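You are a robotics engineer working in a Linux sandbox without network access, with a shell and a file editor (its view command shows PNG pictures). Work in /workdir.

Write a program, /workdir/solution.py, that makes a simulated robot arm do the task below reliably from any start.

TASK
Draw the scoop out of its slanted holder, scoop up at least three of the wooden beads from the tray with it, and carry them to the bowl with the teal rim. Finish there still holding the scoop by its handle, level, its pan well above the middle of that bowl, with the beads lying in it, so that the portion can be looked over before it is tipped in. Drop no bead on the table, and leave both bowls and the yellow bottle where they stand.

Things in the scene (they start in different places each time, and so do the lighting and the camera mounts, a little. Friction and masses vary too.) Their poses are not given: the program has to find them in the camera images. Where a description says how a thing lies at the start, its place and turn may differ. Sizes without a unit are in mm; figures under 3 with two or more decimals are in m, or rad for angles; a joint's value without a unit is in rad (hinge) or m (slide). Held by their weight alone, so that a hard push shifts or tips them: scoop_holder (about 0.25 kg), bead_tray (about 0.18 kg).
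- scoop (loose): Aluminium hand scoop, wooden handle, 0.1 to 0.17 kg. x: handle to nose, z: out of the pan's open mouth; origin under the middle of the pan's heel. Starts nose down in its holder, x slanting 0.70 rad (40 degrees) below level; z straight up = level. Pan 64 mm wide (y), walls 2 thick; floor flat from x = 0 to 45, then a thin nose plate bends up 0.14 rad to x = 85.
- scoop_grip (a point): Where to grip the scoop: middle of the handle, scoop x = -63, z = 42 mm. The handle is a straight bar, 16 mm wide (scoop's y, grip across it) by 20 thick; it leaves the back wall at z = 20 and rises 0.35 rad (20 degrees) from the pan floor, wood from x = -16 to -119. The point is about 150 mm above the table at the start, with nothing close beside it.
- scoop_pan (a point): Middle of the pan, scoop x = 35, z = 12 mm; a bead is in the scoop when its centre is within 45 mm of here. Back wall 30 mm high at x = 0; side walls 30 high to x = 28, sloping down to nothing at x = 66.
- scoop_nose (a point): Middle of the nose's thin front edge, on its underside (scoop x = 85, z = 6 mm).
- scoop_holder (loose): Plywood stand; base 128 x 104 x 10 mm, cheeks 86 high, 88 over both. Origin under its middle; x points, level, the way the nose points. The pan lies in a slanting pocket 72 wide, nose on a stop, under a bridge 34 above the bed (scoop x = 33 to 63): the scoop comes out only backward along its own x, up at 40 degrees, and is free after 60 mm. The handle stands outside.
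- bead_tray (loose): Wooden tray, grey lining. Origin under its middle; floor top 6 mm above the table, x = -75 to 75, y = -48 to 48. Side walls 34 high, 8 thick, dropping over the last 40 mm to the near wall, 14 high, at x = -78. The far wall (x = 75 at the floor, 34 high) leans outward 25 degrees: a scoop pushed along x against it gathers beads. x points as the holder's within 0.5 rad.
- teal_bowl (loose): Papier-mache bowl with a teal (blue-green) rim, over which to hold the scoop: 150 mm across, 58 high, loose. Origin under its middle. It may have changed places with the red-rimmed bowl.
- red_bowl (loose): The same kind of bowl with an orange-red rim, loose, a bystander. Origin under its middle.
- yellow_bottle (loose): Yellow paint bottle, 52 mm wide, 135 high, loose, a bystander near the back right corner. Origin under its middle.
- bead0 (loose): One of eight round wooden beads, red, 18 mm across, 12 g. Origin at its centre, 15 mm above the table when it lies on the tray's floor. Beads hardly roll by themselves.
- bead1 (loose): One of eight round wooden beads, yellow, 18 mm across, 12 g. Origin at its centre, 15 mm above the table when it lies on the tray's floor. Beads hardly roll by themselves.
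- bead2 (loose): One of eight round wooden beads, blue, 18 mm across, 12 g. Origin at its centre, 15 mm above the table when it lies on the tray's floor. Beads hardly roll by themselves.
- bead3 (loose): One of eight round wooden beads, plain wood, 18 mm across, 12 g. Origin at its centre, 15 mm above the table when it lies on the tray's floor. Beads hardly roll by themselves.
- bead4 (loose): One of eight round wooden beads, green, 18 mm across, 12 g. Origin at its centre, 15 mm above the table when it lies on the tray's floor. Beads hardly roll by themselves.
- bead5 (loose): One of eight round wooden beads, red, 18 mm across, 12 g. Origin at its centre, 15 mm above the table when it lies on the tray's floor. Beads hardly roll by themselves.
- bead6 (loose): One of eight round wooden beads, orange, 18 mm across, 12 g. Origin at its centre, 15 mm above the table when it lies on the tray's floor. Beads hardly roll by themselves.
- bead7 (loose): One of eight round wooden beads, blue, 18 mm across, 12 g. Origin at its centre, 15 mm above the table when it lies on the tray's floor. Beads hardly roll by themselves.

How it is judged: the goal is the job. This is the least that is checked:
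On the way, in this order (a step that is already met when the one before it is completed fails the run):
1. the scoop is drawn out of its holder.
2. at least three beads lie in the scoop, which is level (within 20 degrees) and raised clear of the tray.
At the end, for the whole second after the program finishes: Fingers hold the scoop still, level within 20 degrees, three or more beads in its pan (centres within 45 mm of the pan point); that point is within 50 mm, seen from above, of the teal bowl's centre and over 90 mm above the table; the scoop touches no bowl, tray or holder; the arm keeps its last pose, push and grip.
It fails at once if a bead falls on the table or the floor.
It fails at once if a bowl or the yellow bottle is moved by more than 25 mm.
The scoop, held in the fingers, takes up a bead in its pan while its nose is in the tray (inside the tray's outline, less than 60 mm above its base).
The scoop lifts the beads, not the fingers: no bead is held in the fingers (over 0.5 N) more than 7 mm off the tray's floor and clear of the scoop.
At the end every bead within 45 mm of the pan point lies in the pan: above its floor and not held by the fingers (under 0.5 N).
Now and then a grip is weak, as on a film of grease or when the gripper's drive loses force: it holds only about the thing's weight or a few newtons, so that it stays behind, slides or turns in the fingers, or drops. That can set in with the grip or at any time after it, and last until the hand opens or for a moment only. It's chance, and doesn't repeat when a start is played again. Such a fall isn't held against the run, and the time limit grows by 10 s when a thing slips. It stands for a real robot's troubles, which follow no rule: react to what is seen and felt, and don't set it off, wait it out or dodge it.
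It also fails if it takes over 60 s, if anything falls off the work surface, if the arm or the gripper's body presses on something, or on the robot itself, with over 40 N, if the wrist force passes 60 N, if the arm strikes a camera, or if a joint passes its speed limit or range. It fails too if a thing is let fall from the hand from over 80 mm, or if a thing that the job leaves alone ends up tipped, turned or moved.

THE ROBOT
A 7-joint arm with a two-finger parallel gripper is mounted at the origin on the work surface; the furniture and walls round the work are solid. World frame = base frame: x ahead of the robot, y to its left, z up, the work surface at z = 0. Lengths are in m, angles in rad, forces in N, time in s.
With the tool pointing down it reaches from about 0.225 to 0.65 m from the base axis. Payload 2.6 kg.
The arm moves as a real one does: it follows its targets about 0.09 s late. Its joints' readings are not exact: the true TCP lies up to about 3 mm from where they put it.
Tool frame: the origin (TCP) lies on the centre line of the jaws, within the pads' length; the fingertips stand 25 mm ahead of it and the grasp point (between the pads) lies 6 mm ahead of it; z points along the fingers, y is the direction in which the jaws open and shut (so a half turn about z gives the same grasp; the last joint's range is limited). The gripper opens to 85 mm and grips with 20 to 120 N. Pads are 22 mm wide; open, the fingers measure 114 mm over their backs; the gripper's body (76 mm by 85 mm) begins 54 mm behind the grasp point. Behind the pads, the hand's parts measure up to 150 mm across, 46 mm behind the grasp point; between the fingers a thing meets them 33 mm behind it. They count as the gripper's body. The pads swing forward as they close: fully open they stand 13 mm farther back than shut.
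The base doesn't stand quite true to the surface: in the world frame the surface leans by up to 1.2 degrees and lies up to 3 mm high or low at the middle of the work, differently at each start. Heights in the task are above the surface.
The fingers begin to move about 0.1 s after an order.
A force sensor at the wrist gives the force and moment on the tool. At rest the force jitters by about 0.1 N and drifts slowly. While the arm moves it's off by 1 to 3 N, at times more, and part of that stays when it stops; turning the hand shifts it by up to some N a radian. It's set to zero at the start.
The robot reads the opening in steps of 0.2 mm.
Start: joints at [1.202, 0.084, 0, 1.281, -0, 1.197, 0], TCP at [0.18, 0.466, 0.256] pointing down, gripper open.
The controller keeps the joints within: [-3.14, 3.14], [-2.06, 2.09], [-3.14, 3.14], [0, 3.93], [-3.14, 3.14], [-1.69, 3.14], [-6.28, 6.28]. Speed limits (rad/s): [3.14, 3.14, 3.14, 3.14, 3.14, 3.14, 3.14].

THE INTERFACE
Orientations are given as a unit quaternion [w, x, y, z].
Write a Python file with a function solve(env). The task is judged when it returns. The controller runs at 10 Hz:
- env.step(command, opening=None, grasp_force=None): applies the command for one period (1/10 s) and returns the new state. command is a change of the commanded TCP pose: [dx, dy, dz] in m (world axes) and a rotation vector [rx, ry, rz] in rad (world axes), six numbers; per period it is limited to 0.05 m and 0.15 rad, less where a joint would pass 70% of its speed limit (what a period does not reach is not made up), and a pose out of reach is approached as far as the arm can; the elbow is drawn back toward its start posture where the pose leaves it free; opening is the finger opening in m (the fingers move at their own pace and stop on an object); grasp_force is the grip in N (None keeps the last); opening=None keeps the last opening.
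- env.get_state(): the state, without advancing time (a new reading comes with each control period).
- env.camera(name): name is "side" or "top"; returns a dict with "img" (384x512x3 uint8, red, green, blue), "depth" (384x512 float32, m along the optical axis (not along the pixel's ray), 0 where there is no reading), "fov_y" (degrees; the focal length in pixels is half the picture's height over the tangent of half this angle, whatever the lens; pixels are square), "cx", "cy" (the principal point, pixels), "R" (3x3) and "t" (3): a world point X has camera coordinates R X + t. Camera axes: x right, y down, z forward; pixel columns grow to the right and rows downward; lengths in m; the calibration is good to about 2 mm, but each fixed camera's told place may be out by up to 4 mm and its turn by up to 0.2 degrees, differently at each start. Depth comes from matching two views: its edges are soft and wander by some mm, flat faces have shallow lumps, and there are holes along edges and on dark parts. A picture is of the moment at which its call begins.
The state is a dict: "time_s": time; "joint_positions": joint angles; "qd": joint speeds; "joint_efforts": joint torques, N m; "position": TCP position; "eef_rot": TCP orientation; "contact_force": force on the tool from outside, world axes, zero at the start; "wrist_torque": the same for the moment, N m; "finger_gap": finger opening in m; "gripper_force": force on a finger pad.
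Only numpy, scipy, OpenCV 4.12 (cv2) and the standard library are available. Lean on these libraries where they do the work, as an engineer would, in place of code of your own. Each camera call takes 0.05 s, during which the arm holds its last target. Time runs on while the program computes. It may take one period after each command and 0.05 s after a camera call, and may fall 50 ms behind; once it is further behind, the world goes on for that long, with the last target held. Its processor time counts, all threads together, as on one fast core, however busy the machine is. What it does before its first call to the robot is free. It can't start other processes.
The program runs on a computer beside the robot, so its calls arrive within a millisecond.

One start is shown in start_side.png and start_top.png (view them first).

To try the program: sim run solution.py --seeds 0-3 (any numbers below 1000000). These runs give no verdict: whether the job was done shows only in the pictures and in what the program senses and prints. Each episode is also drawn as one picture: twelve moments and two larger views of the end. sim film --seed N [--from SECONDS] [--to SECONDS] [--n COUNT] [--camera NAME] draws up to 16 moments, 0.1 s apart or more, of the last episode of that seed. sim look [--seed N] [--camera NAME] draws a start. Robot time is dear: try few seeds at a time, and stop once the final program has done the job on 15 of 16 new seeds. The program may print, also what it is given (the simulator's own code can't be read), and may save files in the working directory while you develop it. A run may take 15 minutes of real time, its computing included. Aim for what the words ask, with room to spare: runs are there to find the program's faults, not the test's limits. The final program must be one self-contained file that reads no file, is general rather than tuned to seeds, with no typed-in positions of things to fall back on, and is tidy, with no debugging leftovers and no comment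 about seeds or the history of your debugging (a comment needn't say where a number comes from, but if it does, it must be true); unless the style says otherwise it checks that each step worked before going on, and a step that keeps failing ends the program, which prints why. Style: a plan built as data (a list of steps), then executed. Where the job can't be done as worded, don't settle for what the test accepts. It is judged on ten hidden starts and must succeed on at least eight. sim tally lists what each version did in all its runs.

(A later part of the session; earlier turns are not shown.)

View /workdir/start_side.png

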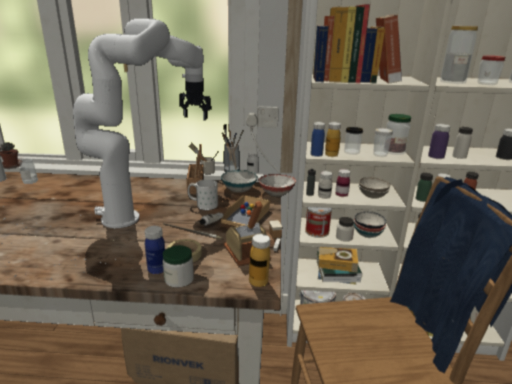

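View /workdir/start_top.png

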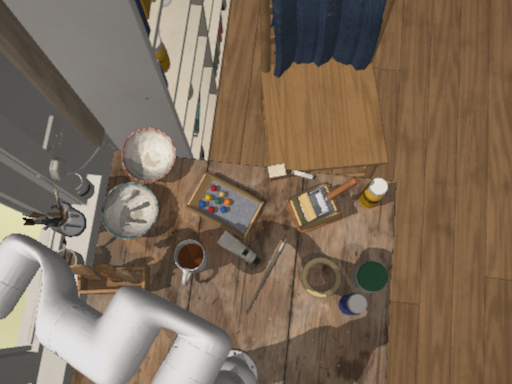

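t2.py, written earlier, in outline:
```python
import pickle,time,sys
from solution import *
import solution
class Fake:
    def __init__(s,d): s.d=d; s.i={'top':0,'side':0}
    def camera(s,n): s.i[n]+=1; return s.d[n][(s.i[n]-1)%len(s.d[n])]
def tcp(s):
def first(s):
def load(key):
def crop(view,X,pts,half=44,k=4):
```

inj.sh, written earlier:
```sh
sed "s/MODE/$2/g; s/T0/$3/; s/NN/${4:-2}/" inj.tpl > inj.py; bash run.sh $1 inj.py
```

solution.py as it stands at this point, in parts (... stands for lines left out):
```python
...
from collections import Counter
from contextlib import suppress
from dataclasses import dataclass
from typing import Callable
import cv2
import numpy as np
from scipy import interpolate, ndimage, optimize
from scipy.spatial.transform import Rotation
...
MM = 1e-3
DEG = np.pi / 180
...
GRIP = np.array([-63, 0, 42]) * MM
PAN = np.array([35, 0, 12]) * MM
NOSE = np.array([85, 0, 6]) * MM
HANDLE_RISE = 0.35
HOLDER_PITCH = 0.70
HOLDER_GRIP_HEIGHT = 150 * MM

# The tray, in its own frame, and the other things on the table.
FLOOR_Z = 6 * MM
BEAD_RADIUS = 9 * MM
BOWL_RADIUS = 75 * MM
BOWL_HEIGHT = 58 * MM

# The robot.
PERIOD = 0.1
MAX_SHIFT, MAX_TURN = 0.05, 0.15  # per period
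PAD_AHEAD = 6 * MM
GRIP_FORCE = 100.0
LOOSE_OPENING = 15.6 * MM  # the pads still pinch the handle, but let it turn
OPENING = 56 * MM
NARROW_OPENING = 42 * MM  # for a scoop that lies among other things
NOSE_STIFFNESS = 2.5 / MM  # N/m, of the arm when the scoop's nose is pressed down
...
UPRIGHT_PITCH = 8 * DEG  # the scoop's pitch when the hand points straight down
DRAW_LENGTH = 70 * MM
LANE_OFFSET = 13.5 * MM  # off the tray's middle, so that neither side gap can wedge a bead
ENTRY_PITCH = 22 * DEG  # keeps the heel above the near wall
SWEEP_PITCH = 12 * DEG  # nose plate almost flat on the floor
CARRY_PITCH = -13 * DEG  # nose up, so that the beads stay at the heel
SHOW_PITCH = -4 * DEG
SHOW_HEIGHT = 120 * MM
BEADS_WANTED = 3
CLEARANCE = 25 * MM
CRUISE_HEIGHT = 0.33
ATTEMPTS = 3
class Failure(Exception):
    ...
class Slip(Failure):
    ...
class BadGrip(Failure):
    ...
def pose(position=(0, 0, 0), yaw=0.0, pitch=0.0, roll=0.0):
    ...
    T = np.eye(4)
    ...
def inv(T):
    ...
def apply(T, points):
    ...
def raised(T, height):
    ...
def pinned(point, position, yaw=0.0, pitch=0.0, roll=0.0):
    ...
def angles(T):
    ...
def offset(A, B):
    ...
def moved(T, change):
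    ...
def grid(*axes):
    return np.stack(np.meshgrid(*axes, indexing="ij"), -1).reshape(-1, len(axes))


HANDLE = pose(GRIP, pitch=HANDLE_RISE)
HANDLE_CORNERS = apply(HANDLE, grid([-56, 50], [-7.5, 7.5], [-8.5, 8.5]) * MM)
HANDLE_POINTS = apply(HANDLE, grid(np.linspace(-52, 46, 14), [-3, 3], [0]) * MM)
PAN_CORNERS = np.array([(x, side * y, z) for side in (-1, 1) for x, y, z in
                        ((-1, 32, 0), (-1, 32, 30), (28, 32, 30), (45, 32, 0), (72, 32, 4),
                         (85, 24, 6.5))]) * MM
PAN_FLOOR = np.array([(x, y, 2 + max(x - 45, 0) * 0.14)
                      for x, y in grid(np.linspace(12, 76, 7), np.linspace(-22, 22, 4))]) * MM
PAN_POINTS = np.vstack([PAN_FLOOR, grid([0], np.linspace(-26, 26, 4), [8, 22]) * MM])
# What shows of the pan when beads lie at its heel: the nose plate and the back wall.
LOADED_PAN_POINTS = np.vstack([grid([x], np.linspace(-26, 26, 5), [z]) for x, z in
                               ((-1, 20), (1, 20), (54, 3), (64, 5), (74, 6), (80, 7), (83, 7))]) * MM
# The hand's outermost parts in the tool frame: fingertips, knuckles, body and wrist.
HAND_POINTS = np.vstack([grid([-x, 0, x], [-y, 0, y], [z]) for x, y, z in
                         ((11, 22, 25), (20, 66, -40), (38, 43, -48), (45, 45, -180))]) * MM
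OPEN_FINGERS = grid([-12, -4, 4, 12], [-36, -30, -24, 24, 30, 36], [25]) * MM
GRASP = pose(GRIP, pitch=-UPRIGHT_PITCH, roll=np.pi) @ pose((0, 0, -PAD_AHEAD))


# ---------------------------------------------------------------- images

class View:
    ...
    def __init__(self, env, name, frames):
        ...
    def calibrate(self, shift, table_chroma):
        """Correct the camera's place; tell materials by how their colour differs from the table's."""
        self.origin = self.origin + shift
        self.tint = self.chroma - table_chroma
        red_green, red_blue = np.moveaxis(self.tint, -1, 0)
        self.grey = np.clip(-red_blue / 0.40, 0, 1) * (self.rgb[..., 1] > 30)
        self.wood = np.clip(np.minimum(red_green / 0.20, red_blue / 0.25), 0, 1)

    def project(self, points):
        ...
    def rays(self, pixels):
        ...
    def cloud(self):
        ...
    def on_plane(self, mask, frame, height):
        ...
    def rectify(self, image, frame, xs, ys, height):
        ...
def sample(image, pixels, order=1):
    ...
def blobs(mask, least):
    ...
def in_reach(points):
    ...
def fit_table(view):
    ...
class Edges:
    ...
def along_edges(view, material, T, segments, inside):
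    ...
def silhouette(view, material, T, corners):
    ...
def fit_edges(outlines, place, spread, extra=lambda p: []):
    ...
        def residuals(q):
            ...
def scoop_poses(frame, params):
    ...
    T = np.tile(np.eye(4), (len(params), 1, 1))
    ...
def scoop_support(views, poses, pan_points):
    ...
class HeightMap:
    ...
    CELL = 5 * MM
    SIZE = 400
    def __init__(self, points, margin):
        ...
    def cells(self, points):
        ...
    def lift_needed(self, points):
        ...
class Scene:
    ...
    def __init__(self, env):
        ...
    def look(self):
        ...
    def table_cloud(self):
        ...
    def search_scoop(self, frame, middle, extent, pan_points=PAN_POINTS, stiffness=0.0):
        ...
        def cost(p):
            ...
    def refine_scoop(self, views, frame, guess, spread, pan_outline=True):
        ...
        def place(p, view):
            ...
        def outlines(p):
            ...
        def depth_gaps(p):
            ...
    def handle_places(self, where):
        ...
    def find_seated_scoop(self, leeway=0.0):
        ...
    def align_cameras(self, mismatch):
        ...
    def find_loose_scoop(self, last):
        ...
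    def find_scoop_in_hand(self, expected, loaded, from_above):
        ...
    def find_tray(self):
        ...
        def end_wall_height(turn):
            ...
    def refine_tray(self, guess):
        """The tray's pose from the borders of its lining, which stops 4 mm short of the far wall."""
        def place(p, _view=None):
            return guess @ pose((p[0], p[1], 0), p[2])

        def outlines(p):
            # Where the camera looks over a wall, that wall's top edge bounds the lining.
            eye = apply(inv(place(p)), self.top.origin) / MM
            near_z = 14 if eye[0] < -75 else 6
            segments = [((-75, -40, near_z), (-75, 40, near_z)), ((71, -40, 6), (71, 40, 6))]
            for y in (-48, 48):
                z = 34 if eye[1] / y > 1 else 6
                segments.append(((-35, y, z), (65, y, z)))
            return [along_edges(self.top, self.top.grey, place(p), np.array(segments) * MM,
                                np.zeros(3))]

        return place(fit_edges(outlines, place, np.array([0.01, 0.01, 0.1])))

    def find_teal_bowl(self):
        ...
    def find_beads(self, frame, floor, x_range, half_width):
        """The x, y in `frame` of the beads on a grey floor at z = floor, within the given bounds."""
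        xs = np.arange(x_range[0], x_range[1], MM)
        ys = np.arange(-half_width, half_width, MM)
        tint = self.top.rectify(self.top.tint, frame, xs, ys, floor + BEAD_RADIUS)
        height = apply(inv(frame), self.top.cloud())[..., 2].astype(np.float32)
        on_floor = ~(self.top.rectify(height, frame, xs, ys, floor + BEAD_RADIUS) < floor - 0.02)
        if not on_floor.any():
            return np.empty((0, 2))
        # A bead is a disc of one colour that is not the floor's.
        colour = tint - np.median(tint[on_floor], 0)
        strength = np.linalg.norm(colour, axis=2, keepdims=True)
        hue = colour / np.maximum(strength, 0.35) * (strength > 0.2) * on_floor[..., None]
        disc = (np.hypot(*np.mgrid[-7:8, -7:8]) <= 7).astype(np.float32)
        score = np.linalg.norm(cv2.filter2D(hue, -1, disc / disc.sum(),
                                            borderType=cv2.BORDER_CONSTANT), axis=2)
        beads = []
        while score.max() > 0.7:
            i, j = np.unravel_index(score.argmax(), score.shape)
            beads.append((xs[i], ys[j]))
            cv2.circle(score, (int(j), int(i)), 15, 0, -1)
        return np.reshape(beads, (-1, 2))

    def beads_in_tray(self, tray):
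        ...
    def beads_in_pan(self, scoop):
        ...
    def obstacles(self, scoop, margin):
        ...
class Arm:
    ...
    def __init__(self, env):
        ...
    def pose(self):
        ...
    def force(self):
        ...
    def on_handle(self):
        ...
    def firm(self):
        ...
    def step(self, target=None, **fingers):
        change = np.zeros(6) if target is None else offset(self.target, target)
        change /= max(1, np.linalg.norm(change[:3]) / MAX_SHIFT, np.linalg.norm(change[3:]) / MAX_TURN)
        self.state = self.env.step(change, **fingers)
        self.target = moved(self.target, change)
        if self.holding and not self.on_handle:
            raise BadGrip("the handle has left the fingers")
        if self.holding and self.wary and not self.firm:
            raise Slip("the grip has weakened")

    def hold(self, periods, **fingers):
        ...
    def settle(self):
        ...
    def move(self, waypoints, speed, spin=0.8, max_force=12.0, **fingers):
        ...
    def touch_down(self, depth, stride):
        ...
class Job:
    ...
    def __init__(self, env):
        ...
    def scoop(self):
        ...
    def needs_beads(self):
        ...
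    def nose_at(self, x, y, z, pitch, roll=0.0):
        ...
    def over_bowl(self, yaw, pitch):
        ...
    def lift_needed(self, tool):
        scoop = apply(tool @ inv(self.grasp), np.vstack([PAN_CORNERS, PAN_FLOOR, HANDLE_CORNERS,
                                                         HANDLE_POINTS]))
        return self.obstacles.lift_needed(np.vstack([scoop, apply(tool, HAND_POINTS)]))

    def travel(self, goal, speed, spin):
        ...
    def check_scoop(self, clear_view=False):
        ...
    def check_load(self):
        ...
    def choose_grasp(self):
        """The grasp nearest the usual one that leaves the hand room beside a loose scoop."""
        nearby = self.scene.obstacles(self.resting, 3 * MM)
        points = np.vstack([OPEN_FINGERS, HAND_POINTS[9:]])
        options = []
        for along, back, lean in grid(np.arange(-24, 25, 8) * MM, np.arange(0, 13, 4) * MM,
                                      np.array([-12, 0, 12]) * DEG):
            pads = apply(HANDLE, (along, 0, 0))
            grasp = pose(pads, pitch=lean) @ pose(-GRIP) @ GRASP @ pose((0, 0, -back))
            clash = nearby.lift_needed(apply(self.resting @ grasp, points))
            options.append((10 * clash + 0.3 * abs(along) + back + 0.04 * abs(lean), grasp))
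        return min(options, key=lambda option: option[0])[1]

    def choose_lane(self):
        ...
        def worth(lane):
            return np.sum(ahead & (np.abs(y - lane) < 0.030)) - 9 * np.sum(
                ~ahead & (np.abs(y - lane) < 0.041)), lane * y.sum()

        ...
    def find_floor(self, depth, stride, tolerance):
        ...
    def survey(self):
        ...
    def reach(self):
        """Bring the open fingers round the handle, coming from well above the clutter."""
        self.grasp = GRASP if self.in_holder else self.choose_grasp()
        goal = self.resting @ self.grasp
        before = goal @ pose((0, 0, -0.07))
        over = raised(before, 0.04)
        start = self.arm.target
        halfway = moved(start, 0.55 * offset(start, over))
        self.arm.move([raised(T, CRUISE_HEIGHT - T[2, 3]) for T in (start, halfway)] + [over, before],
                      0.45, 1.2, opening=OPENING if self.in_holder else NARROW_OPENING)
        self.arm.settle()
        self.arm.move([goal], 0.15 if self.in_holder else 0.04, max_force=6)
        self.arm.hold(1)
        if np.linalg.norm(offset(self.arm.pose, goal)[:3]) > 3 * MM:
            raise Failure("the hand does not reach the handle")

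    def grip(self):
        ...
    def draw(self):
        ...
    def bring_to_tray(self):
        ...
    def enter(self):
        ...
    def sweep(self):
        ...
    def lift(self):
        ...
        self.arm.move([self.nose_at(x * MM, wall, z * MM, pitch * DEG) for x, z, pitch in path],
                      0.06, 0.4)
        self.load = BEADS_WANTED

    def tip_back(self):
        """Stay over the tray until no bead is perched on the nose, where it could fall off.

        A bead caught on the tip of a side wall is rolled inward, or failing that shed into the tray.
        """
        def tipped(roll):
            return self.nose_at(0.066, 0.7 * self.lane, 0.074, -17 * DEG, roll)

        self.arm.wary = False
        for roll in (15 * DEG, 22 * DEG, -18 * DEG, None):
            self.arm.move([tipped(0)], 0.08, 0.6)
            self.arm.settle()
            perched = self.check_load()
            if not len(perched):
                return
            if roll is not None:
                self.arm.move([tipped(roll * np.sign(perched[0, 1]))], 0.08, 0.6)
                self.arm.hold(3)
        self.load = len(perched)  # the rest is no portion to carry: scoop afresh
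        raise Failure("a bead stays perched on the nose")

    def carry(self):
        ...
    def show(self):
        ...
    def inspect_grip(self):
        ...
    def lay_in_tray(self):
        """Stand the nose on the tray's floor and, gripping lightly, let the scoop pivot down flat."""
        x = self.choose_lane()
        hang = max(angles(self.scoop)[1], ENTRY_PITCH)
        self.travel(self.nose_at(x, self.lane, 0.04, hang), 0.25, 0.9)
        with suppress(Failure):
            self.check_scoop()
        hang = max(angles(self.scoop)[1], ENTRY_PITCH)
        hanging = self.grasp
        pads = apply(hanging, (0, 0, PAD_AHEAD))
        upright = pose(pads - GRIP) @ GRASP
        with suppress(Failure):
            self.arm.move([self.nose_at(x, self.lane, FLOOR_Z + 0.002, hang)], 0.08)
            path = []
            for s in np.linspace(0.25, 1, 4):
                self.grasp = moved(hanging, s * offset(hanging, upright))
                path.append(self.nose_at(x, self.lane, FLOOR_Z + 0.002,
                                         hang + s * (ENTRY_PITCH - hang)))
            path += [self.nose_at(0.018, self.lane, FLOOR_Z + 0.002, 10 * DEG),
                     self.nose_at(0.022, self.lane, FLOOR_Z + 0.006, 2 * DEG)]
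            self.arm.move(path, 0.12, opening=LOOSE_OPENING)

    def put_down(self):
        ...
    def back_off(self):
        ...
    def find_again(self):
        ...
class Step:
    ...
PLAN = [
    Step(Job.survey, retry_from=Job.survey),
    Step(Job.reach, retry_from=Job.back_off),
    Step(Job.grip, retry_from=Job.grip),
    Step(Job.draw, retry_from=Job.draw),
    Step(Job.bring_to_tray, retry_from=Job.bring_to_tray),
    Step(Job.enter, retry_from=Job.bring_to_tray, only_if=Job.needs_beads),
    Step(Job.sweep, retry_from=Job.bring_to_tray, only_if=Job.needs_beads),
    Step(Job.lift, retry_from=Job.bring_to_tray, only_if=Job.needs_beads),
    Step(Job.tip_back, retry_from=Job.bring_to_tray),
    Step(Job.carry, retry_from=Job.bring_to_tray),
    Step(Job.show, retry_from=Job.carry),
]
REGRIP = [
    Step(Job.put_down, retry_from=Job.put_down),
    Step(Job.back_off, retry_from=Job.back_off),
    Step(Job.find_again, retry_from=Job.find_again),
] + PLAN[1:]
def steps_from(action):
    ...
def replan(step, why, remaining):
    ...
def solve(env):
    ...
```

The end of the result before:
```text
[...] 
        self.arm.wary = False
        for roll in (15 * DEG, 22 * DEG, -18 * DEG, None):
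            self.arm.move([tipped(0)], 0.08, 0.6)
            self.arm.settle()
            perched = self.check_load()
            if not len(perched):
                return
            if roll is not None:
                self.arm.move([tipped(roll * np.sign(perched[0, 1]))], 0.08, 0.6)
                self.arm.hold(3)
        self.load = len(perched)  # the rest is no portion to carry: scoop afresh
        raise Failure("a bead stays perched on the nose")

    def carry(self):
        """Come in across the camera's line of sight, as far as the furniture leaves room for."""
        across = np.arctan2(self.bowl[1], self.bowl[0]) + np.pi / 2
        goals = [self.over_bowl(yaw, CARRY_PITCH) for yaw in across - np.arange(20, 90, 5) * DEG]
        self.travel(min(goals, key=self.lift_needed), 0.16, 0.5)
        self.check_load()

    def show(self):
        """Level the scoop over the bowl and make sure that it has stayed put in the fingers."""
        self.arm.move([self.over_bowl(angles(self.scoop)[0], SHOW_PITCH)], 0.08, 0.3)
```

```bash
cd /workdir; python3 - <<'E'
s=open('solution.py').read()
def rep(a,b):
    global s
    assert s.count(a)==1,(s.count(a),a); s=s.replace(a,b)
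rep('''LOADED_PAN_POINTS = np.vstack([grid([x], np.linspace(-26, 26, 5), [z]) for x, z in
                               ((-1, 20), (1, 20), (54, 3), (64, 5), (74, 6), (80, 7), (83, 7))]) * MM''','''LOADED_PAN_POINTS = MM * np.vstack([
    grid([x], np.linspace(-26, 26, 5), [z])
    for x, z in ((-1, 20), (1, 20), (54, 3), (64, 5), (74, 6), (80, 7), (83, 7))])''')
rep("Correct the camera's place; tell materials by how their colour differs from the table's.","Correct the camera's place; tell materials by their colour next to the table's.")
rep("The tray's pose from the borders of its lining, which stops 4 mm short of the far wall.","The tray's pose from the borders of its lining, which ends just before the far wall.")
rep("The x, y in `frame` of the beads on a grey floor at z = floor, within the given bounds.","The x, y in `frame` of the beads on a grey floor at z = floor, within the bounds.")
rep('''        change /= max(1, np.linalg.norm(change[:3]) / MAX_SHIFT, np.linalg.norm(change[3:]) / MAX_TURN)
''','''        shift, turn = np.linalg.norm(change.reshape(2, 3), axis=1)
        change /= max(1, shift / MAX_SHIFT, turn / MAX_TURN)
''')
rep('''        self.arm.move([raised(T, CRUISE_HEIGHT - T[2, 3]) for T in (start, halfway)] + [over, before],
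                      0.45, 1.2, opening''','''        cruise = [raised(T, CRUISE_HEIGHT - T[2, 3]) for T in (start, halfway)]
        self.arm.move([*cruise, over, before], 0.45, 1.2,
                      opening''')
rep("is rolled inward, or failing that shed into the tray.","is rolled inward, or else shed into the tray.")
rep("Stand the nose on the tray's floor and, gripping lightly, let the scoop pivot down flat.","Stand the nose on the tray's floor and, gripping lightly, let the scoop pivot flat.")
rep('''            return np.sum(ahead & (np.abs(y - lane) < 0.030)) - 9 * np.sum(
                ~ahead & (np.abs(y - lane) < 0.041)), lane * y.sum()
''','''            gathered = np.sum(ahead & (np.abs(y - lane) < 0.030))
            underfoot = np.sum(~ahead & (np.abs(y - lane) < 0.041))
            return -underfoot, gathered, lane * y.sum()
''')
rep("  # the rest is no portion to carry: scoop afresh","  # so that the next try scoops afresh")
rep('''FLOOR_Z = 6 * MM
''','''FLOOR_Z = 6 * MM
''')
rep('''HAND_POINTS = np.vstack([grid([-x, 0, x], [-y, 0, y], [z]) for x, y, z in
                         ((11, 22, 25), (20, 66, -40), (38, 43, -48), (45, 45, -180))]) * MM
''','''HAND_BODY = np.vstack([grid([-x, 0, x], [-y, 0, y], [z]) for x, y, z in
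                       ((20, 66, -40), (38, 43, -48), (45, 45, -180))]) * MM
SHUT_FINGERS = grid([-11, 0, 11], [-22, 0, 22], [25]) * MM
''')
rep("in the tool frame: fingertips, knuckles, body and wrist.","in the tool frame: knuckles, body and wrist; and its fingertips.")
rep("np.vstack([OPEN_FINGERS, HAND_POINTS[9:]])","np.vstack([OPEN_FINGERS, HAND_BODY])")
rep('''        return self.obstacles.lift_needed(np.vstack([scoop, apply(tool, HAND_POINTS)]))''','''        hand = apply(tool, np.vstack([SHUT_FINGERS, HAND_BODY]))
        return self.obstacles.lift_needed(np.vstack([scoop, hand]))''')
open('solution.py','w').write(s)
E
awk 'length>100{print FNR": "length}' solution.py; grep -n "HAND_POINTS\|log(\|dbg\|seed" solution.py; sed -n '895,1100p' solution.py; bash inj.sh 28 drop 16.8
```

```text
155:        log = np.log(self.rgb + 8)
        raise Failure("a bead stays perched on the nose")

    def carry(self):
        """Come in across the camera's line of sight, as far as the furniture leaves room for."""
        across = np.arctan2(self.bowl[1], self.bowl[0]) + np.pi / 2
        goals = [self.over_bowl(yaw, CARRY_PITCH) for yaw in across - np.arange(20, 90, 5) * DEG]
        self.travel(min(goals, key=self.lift_needed), 0.16, 0.5)
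        self.check_load()

    def show(self):
        """Level the scoop over the bowl and make sure that it has stayed put in the fingers."""
        self.arm.move([self.over_bowl(angles(self.scoop)[0], SHOW_PITCH)], 0.08, 0.3)
        self.arm.settle()
        if self.check_scoop():
            raise Failure("the scoop has moved in the fingers")
        self.arm.hold(1)

    # Recovery.

    def inspect_grip(self):
        self.arm.wary = False
        self.arm.hold(2)
        self.check_scoop()

    def lay_in_tray(self):
        """Stand the nose on the tray's floor and, gripping lightly, let the scoop pivot flat."""
        x = self.choose_lane()
        hang = max(angles(self.scoop)[1], ENTRY_PITCH)
        self.travel(self.nose_at(x, self.lane, 0.04, hang), 0.25, 0.9)
        with suppress(Failure):
            self.check_scoop()
        hang = max(angles(self.scoop)[1], ENTRY_PITCH)
        hanging = self.grasp
        pads = apply(hanging, (0, 0, PAD_AHEAD))
        upright = pose(pads - GRIP) @ GRASP
        with suppress(Failure):
            self.arm.move([self.nose_at(x, self.lane, FLOOR_Z + 0.002, hang)], 0.08)
            path = []
            for s in np.linspace(0.25, 1, 4):
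                self.grasp = moved(hanging, s * offset(hanging, upright))
                path.append(self.nose_at(x, self.lane, FLOOR_Z + 0.002,
                                         hang + s * (ENTRY_PITCH - hang)))
            path += [self.nose_at(0.018, self.lane, FLOOR_Z + 0.002, 10 * DEG),
                     self.nose_at(0.022, self.lane, FLOOR_Z + 0.006, 2 * DEG)]
            self.arm.move(path, 0.12, opening=LOOSE_OPENING)

    def put_down(self):
        """Let go of the scoop where it is supported: in the holder if it has not left it yet."""
        self.arm.wary = False
        if self.arm.holding and self.arm.on_handle:
            if self.in_holder:
                with suppress(Failure):
                    self.arm.move([self.resting @ self.grasp], 0.11, max_force=8)
            else:
                with suppress(BadGrip):
                    self.lay_in_tray()
            self.resting = self.scoop
        self.arm.holding, self.load = False, 0
        self.arm.hold(4, opening=NARROW_OPENING)

    def back_off(self):
        """Take the hand up and aside, where it hides nothing from the cameras."""
        here = self.arm.target
        bearing = np.arctan2(here[1, 3], here[0, 3])
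        bearing += 0.75 if bearing < 0 else -0.85
        aside = pose((0.3 * np.cos(bearing), 0.3 * np.sin(bearing), CRUISE_HEIGHT),
                     angles(here)[0], roll=np.pi)
        clear = here @ pose((0, 0, -0.06))
        self.arm.move([clear, raised(clear, max(0.24 - clear[2, 3], 0)), aside], 0.4, 1.2)
        self.arm.settle()

    def find_again(self):
        self.scene.look()
        seated = self.scene.find_seated_scoop(leeway=0.02)
        self.resting = seated[0] if seated else self.scene.find_loose_scoop(self.resting)
        self.in_holder = np.linalg.norm(apply(self.resting, PAN) - self.pocket) < 0.035
        if abs(angles(self.resting)[2]) > 35 * DEG:
            raise Failure("the scoop has come to rest on its side or upside down")
        self.load = len(self.scene.beads_in_pan(self.resting))
        self.tray = self.scene.refine_tray(self.tray)


# ---------------------------------------------------------------- the plan

@dataclass(frozen=True)
class Step:
    """An action, which raises Failure if it has not worked, and the step to go back to then."""
    action: Callable[[Job], None]
    retry_from: Callable[[Job], None]
    only_if: Callable[[Job], bool] = lambda job: True


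PLAN = [
    Step(Job.survey, retry_from=Job.survey),
    Step(Job.reach, retry_from=Job.back_off),
    Step(Job.grip, retry_from=Job.grip),
    Step(Job.draw, retry_from=Job.draw),
    Step(Job.bring_to_tray, retry_from=Job.bring_to_tray),
    Step(Job.enter, retry_from=Job.bring_to_tray, only_if=Job.needs_beads),
    Step(Job.sweep, retry_from=Job.bring_to_tray, only_if=Job.needs_beads),
    Step(Job.lift, retry_from=Job.bring_to_tray, only_if=Job.needs_beads),
    Step(Job.tip_back, retry_from=Job.bring_to_tray),
    Step(Job.carry, retry_from=Job.bring_to_tray),
    Step(Job.show, retry_from=Job.carry),
]
REGRIP = [
    Step(Job.put_down, retry_from=Job.put_down),
    Step(Job.back_off, retry_from=Job.back_off),
    Step(Job.find_again, retry_from=Job.find_again),
] + PLAN[1:]


def steps_from(action):
    steps = PLAN if action is Job.survey else REGRIP
    return steps[[step.action for step in steps].index(action):]


def replan(step, why, remaining):
    """The steps that are left to do after `step` has failed."""
    if isinstance(why, BadGrip):
        return list(REGRIP)
    if isinstance(why, Slip):
        return [Step(Job.inspect_grip, retry_from=Job.put_down), step] + remaining
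    return steps_from(step.retry_from)


def solve(env):
    job, todo, failures = Job(env), list(PLAN), Counter()
    while todo:
        step = todo.pop(0)
        name = step.action.__name__
        try:
            if step.only_if(job):
                step.action(job)
        except Failure as why:
            failures[name] += 1
            print(f"{job.arm.state['time_s']:.1f} s, {name}: {why}")
            if failures[name] > ATTEMPTS:
                print(f"Giving up: {name} keeps failing.")
                return
            todo = replan(step, why, todo)
    print(f"Done: the scoop is level over the teal bowl with {job.load} beads seen in its pan.")
seed 28: ran (42.46 s, 2.06 s of it while the program computed)
  peaks (forces smoothed over 0.04 s; joint_speed as a share of its limit): {'wrist_N': 3.32, 'joint_speed': 0.55}
    5.2 s, draw: the grip has weakened
    5.4 s, inspect_grip: the grip is weak
    INJECT drop 16.875
    17.1 s, tip_back: the handle has left the fingers
    Done: the scoop is level over the teal bowl with 5 beads seen in its pan.
    log 13580
1 run
```

```bash
cd /workdir; python3 - <<'E'
s=open('solution.py').read()
a='''        self.load = len(self.scene.beads_in_pan(self.resting))
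'''
assert a in s
s=s.replace(a,'''        if not self.in_holder:  # beads well inside the pan are kept
            x, y = self.scene.beads_in_pan(self.resting).T
            self.load = int(np.sum((x < 0.07) & (np.abs(y) < 0.026)))
''')
open('solution.py','w').write(s)
E
OMP_NUM_THREADS=1 python3 - <<'E'
from t2 import *
for key in (13580,72717,76592,9926,81104,38444):
  log,cams,f=load(key); s=Scene(f); last=T0=first(s)
  for n,st,c in cams[6::2]:
    s.look()
    if st['finger_gap']<0.03: last=tcp(st)@inv(GRASP); continue
    seated=s.find_seated_scoop(0.02); T=seated[0] if seated else s.find_loose_scoop(last)
    x,y=s.beads_in_pan(T).T
    print(key,round(st['time_s'],1),'holder' if np.linalg.norm(apply(T,PAN)-apply(T0,PAN))<.035 else 'loose',len(x),int(np.sum((x<.07)&(abs(y)<.026))))
E
bash inj.sh 28 drop 16.8
```

```text
13580 8.1 holder 16 13
13580 19.6 loose 0 0
72717 15.5 loose 3 0
76592 11.4 loose 2 0
76592 35.4 loose 4 0
9926 10.1 loose 0 0
81104 11.2 loose 2 0
38444 14.3 loose 4 0
seed 28: ran (36.64 s, 2.54 s of it while the program computed)
  peaks (forces smoothed over 0.04 s; joint_speed as a share of its limit): {'wrist_N': 5.19, 'joint_speed': 0.45}
    INJECT drop 16.8083
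    17.0 s, lift: the handle has left the fingers
    Done: the scoop is level over the teal bowl with 4 beads seen in its pan.
    log 13580
1 run
```

```bash
cd /workdir; md5sum solution.py; grep -n "beads well inside" solution.py; sim run solution.py --seeds 100-107 | cut -c1-200
```

```text
5ae5a9fc30acdf947f123576bb68c877  solution.py
973:        if not self.in_holder:  # beads well inside the pan are kept
seed 100: ran (24.82 s, 0.92 s of it while the program computed)
  peaks (forces smoothed over 0.04 s; joint_speed as a share of its limit): {'wrist_N': 3.94, 'joint_speed': 0.37}
  printed:
    7.2 s, bring_to_tray: the grip has weakened
    Done: the scoop is level over the teal bowl with 5 beads seen in its pan.
seed 101: ran (30.21 s, 1.41 s of it while the program computed)
  peaks (forces smoothed over 0.04 s; joint_speed as a share of its limit): {'wrist_N': 3.34, 'joint_speed': 0.45}
  printed:
    5.5 s, draw: the grip has weakened
    5.7 s, inspect_grip: the grip is weak
    Done: the scoop is level over the teal bowl with 6 beads seen in its pan.
seed 102: ran (23.75 s, 1.35 s of it while the program computed)
  peaks (forces smoothed over 0.04 s; joint_speed as a share of its limit): {'wrist_N': 4.78, 'joint_speed': 0.39}
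  printed:
    Done: the scoop is level over the teal bowl with 6 beads seen in its pan.
seed 103: ran (25.3 s, 1.5 s of it while the program computed)
  peaks (forces smoothed over 0.04 s; joint_speed as a share of its limit): {'wrist_N': 3.74, 'joint_speed': 0.37}
  printed:
    7.0 s, draw: the scoop has not followed the hand
    Done: the scoop is level over the teal bowl with 5 beads seen in its pan.
seed 104: ran (23.37 s, 0.97 s of it while the program computed)
  peaks (forces smoothed over 0.04 s; joint_speed as a share of its limit): {'wrist_N': 3.56, 'joint_speed': 0.33}
  printed:
    Done: the scoop is level over the teal bowl with 5 beads seen in its pan.
seed 105: ran (32.39 s, 1.99 s of it while the program computed)
  peaks (forces smoothed over 0.04 s; joint_speed as a share of its limit): {'wrist_N': 3.61, 'joint_speed': 0.4}
  printed:
    6.6 s, draw: the grip has weakened
    7.6 s, draw: the scoop has slipped too far in the fingers
    Done: the scoop is level over the teal bowl with 6 beads seen in its pan.
seed 106: ran (24.28 s, 0.98 s of it while the program computed)
  peaks (forces smoothed over 0.04 s; joint_speed as a share of its limit): {'wrist_N': 3.58, 'joint_speed': 0.39}
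  printed:
    9.2 s, enter: the grip has weakened
    Done: the scoop is level over the teal bowl with 5 beads seen in its pan.
seed 107: ran (29.67 s, 1.07 s of it while the program computed)
  peaks (forces smoothed over 0.04 s; joint_speed as a share of its limit): {'wrist_N': 2.78, 'joint_speed': 0.47}
  printed:
    5.4 s, draw: the grip has weakened
    5.6 s, inspect_grip: the grip is weak
    Done: the scoop is level over the teal bowl with 6 beads seen in its pan.
seed 100 drawn, picture: /workdir/pics/film_58_100.png
seed 101 drawn, picture: /workdir/pics/film_58_101.png
seed 102 drawn, picture: /workdir/pics/film_58_102.png
seed 103 drawn, picture: /workdir/pics/film_58_103.png
seed 104 drawn, picture: /workdir/pics/film_58_104.png
seed 105 drawn, picture: /workdir/pics/film_58_105.png
seed 106 drawn, picture: /workdir/pics/film_58_106.png
seed 107 drawn, picture: /workdir/pics/film_58_107.png
8 run
```

```bash
cd /workdir; cat > ends.py <<'E'
import cv2,sys,glob,numpy as np
t=[]
for s in sys.argv[1:]:
    im=cv2.imread(sorted(glob.glob(f'pics/film_*_{s}.png'))[-1]); e=im[675:]
    a=cv2.resize(e[130:330,100:480],None,fx=1.6,fy=1.6,interpolation=cv2.INTER_CUBIC)
    b=cv2.resize(e[140:340,790:990],None,fx=1.6,fy=1.6,interpolation=cv2.INTER_CUBIC)
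    cv2.putText(a,s,(3,22),0,0.8,(0,255,0),2); t.append(np.hstack([a,b]))
cv2.imwrite('a.png',np.vstack([np.hstack(t[i:i+2]) for i in range(0,len(t),2)]))
E
python3 ends.py 100 101 102 103 104 105 106 107; sim tally | tail -2
```

View /workdir/a.png

```text
version 20, dev.py: 1 runs, on seeds 28; peak wrist force 5 N, highest fall 5 mm, largest shift of a thing to be left alone 0 mm
version 21, solution.py as it stands: 8 runs, on seeds 100-107; peak wrist force 5 N, highest fall 2 mm, largest shift of a thing to be left alone 0 mm
```

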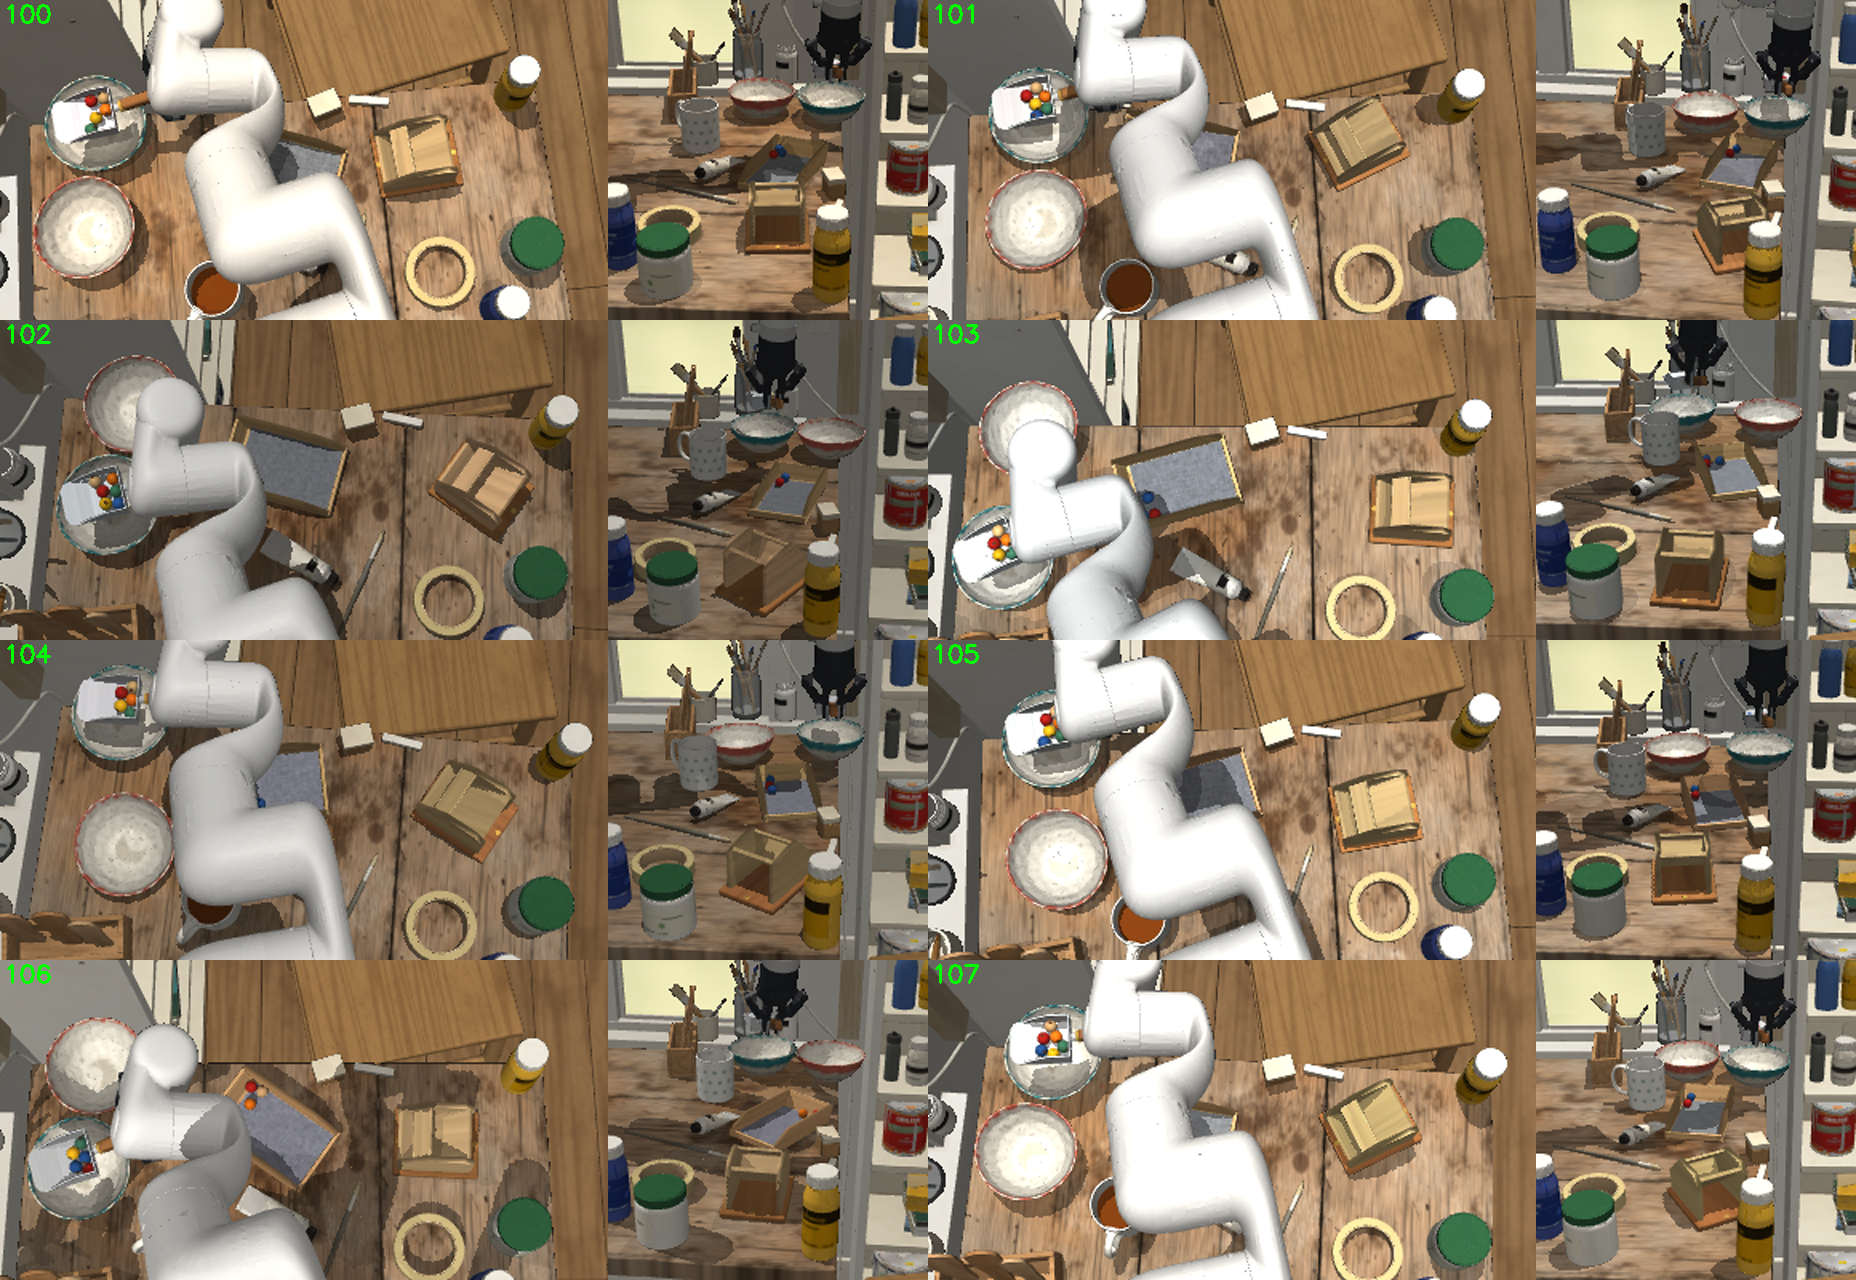

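```bash
cd /workdir; sim run solution.py --seeds 108-115 | grep -v -e drawn -e printed: | cut -c1-200; python3 ends.py 108 109 110 111 112 113 114 115; sim tally | tail -1; md5sum solution.py
```

View /workdir/a.png

```text
seed 108: ran (22.95 s, 0.85 s of it while the program computed)
  peaks (forces smoothed over 0.04 s; joint_speed as a share of its limit): {'wrist_N': 3.68, 'joint_speed': 0.37}
    Done: the scoop is level over the teal bowl with 5 beads seen in its pan.
seed 109: ran (22.87 s, 0.77 s of it while the program computed)
  peaks (forces smoothed over 0.04 s; joint_speed as a share of its limit): {'wrist_N': 2.17, 'joint_speed': 0.41}
    Done: the scoop is level over the teal bowl with 6 beads seen in its pan.
seed 110: ran (23.65 s, 0.85 s of it while the program computed)
  peaks (forces smoothed over 0.04 s; joint_speed as a share of its limit): {'wrist_N': 6.01, 'joint_speed': 0.43}
    Done: the scoop is level over the teal bowl with 5 beads seen in its pan.
seed 111: ran (25.16 s, 0.86 s of it while the program computed)
  peaks (forces smoothed over 0.04 s; joint_speed as a share of its limit): {'wrist_N': 5.7, 'joint_speed': 0.4}
    Done: the scoop is level over the teal bowl with 6 beads seen in its pan.
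seed 112: ran (23.49 s, 1.39 s of it while the program computed)
  peaks (forces smoothed over 0.04 s; joint_speed as a share of its limit): {'wrist_N': 3.83, 'joint_speed': 0.41}
    Done: the scoop is level over the teal bowl with 5 beads seen in its pan.
seed 113: ran (23.55 s, 0.75 s of it while the program computed)
  peaks (forces smoothed over 0.04 s; joint_speed as a share of its limit): {'wrist_N': 2.49, 'joint_speed': 0.38}
    Done: the scoop is level over the teal bowl with 6 beads seen in its pan.
seed 114: ran (31.28 s, 1.28 s of it while the program computed)
  peaks (forces smoothed over 0.04 s; joint_speed as a share of its limit): {'wrist_N': 3.44, 'joint_speed': 0.44}
    6.4 s, draw: the grip has weakened
    6.6 s, inspect_grip: the grip is weak
    Done: the scoop is level over the teal bowl with 5 beads seen in its pan.
seed 115: ran (22.94 s, 0.94 s of it while the program computed)
  peaks (forces smoothed over 0.04 s; joint_speed as a share of its limit): {'wrist_N': 4.1, 'joint_speed': 0.45}
    Done: the scoop is level over the teal bowl with 6 beads seen in its pan.
8 run
version 21, solution.py as it stands: 16 runs, on seeds 100-115; peak wrist force 6 N, highest fall 2 mm, largest shift of a thing to be left alone 0 mm
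5ae5a9fc30acdf947f123576bb68c877  solution.py
```

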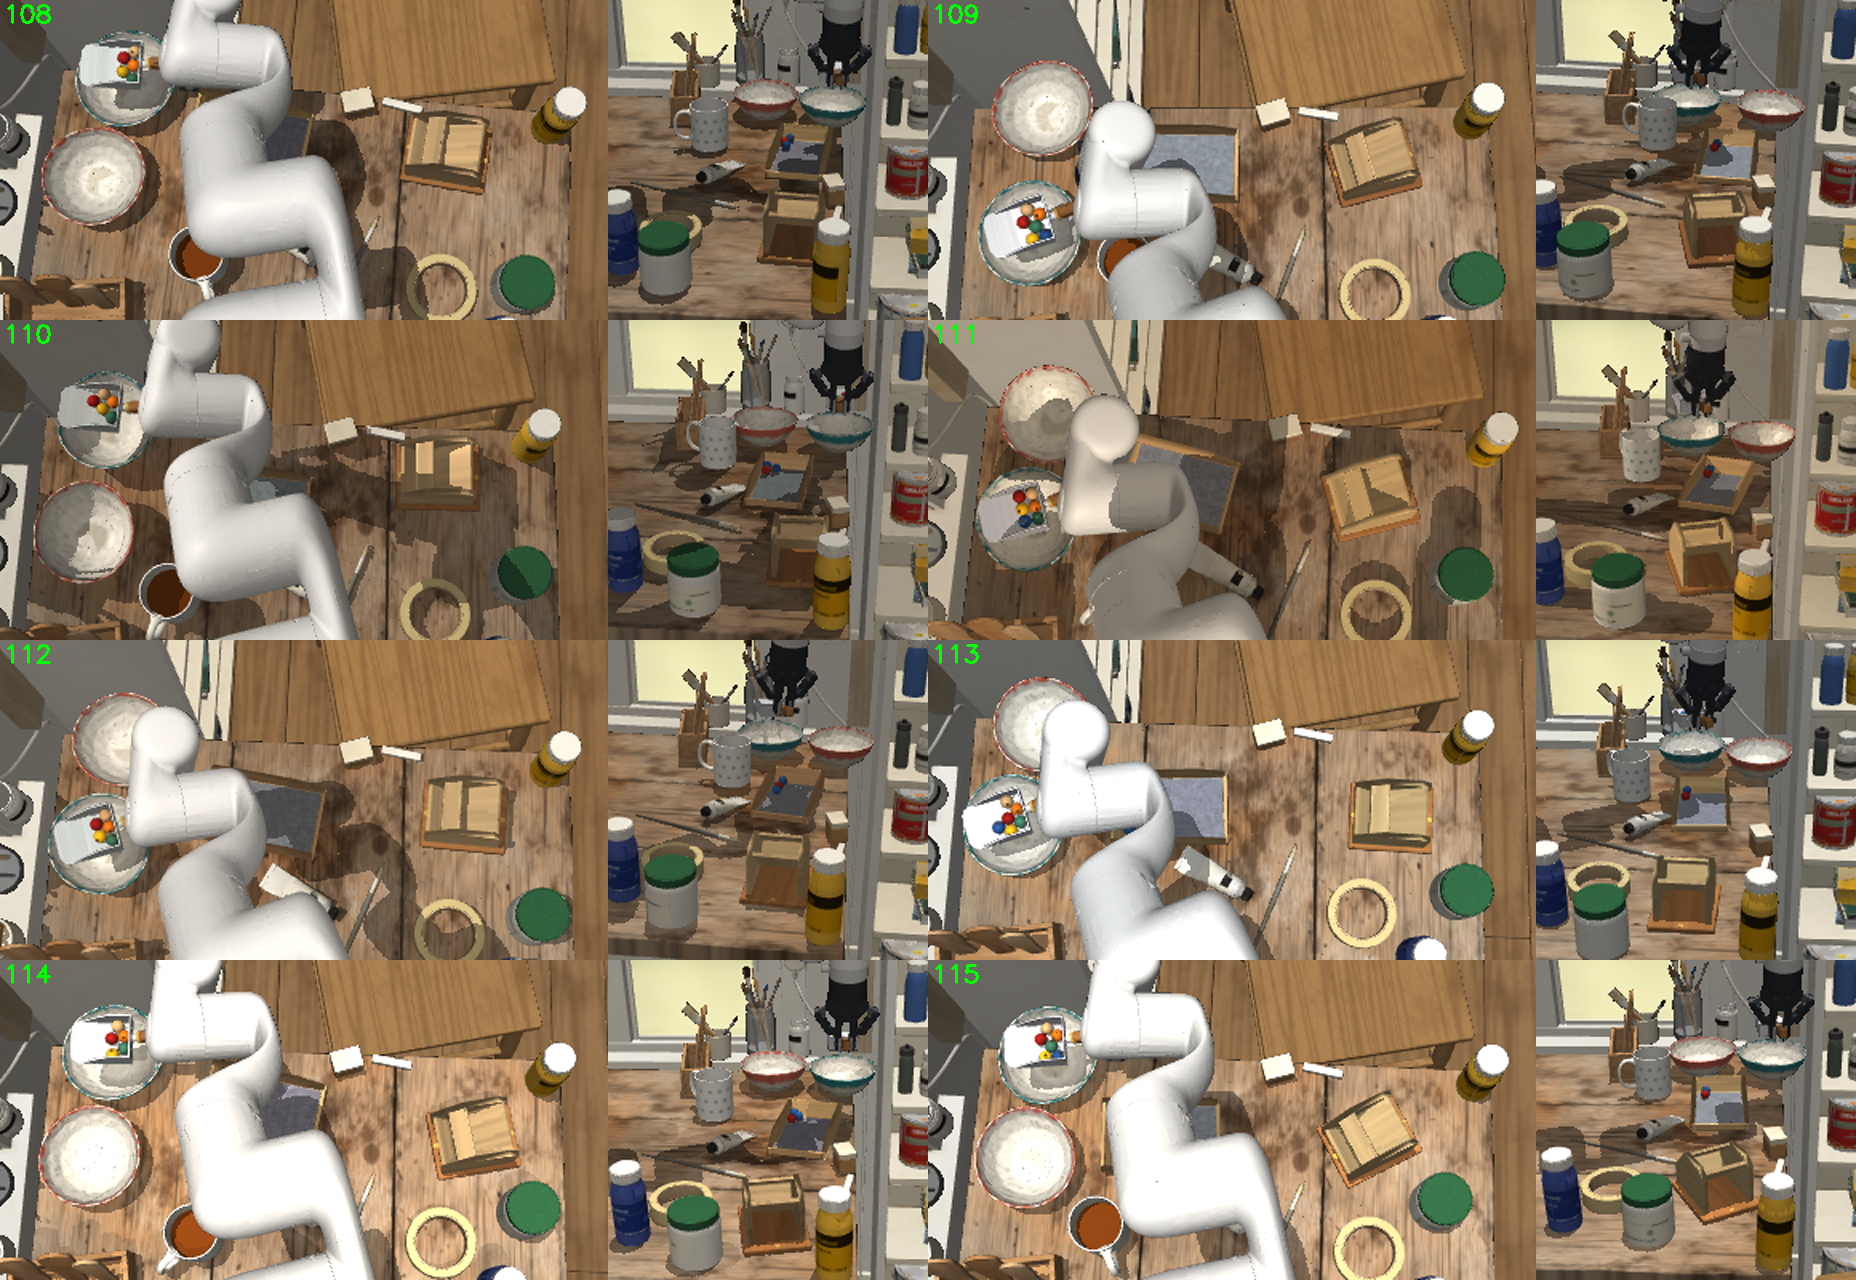

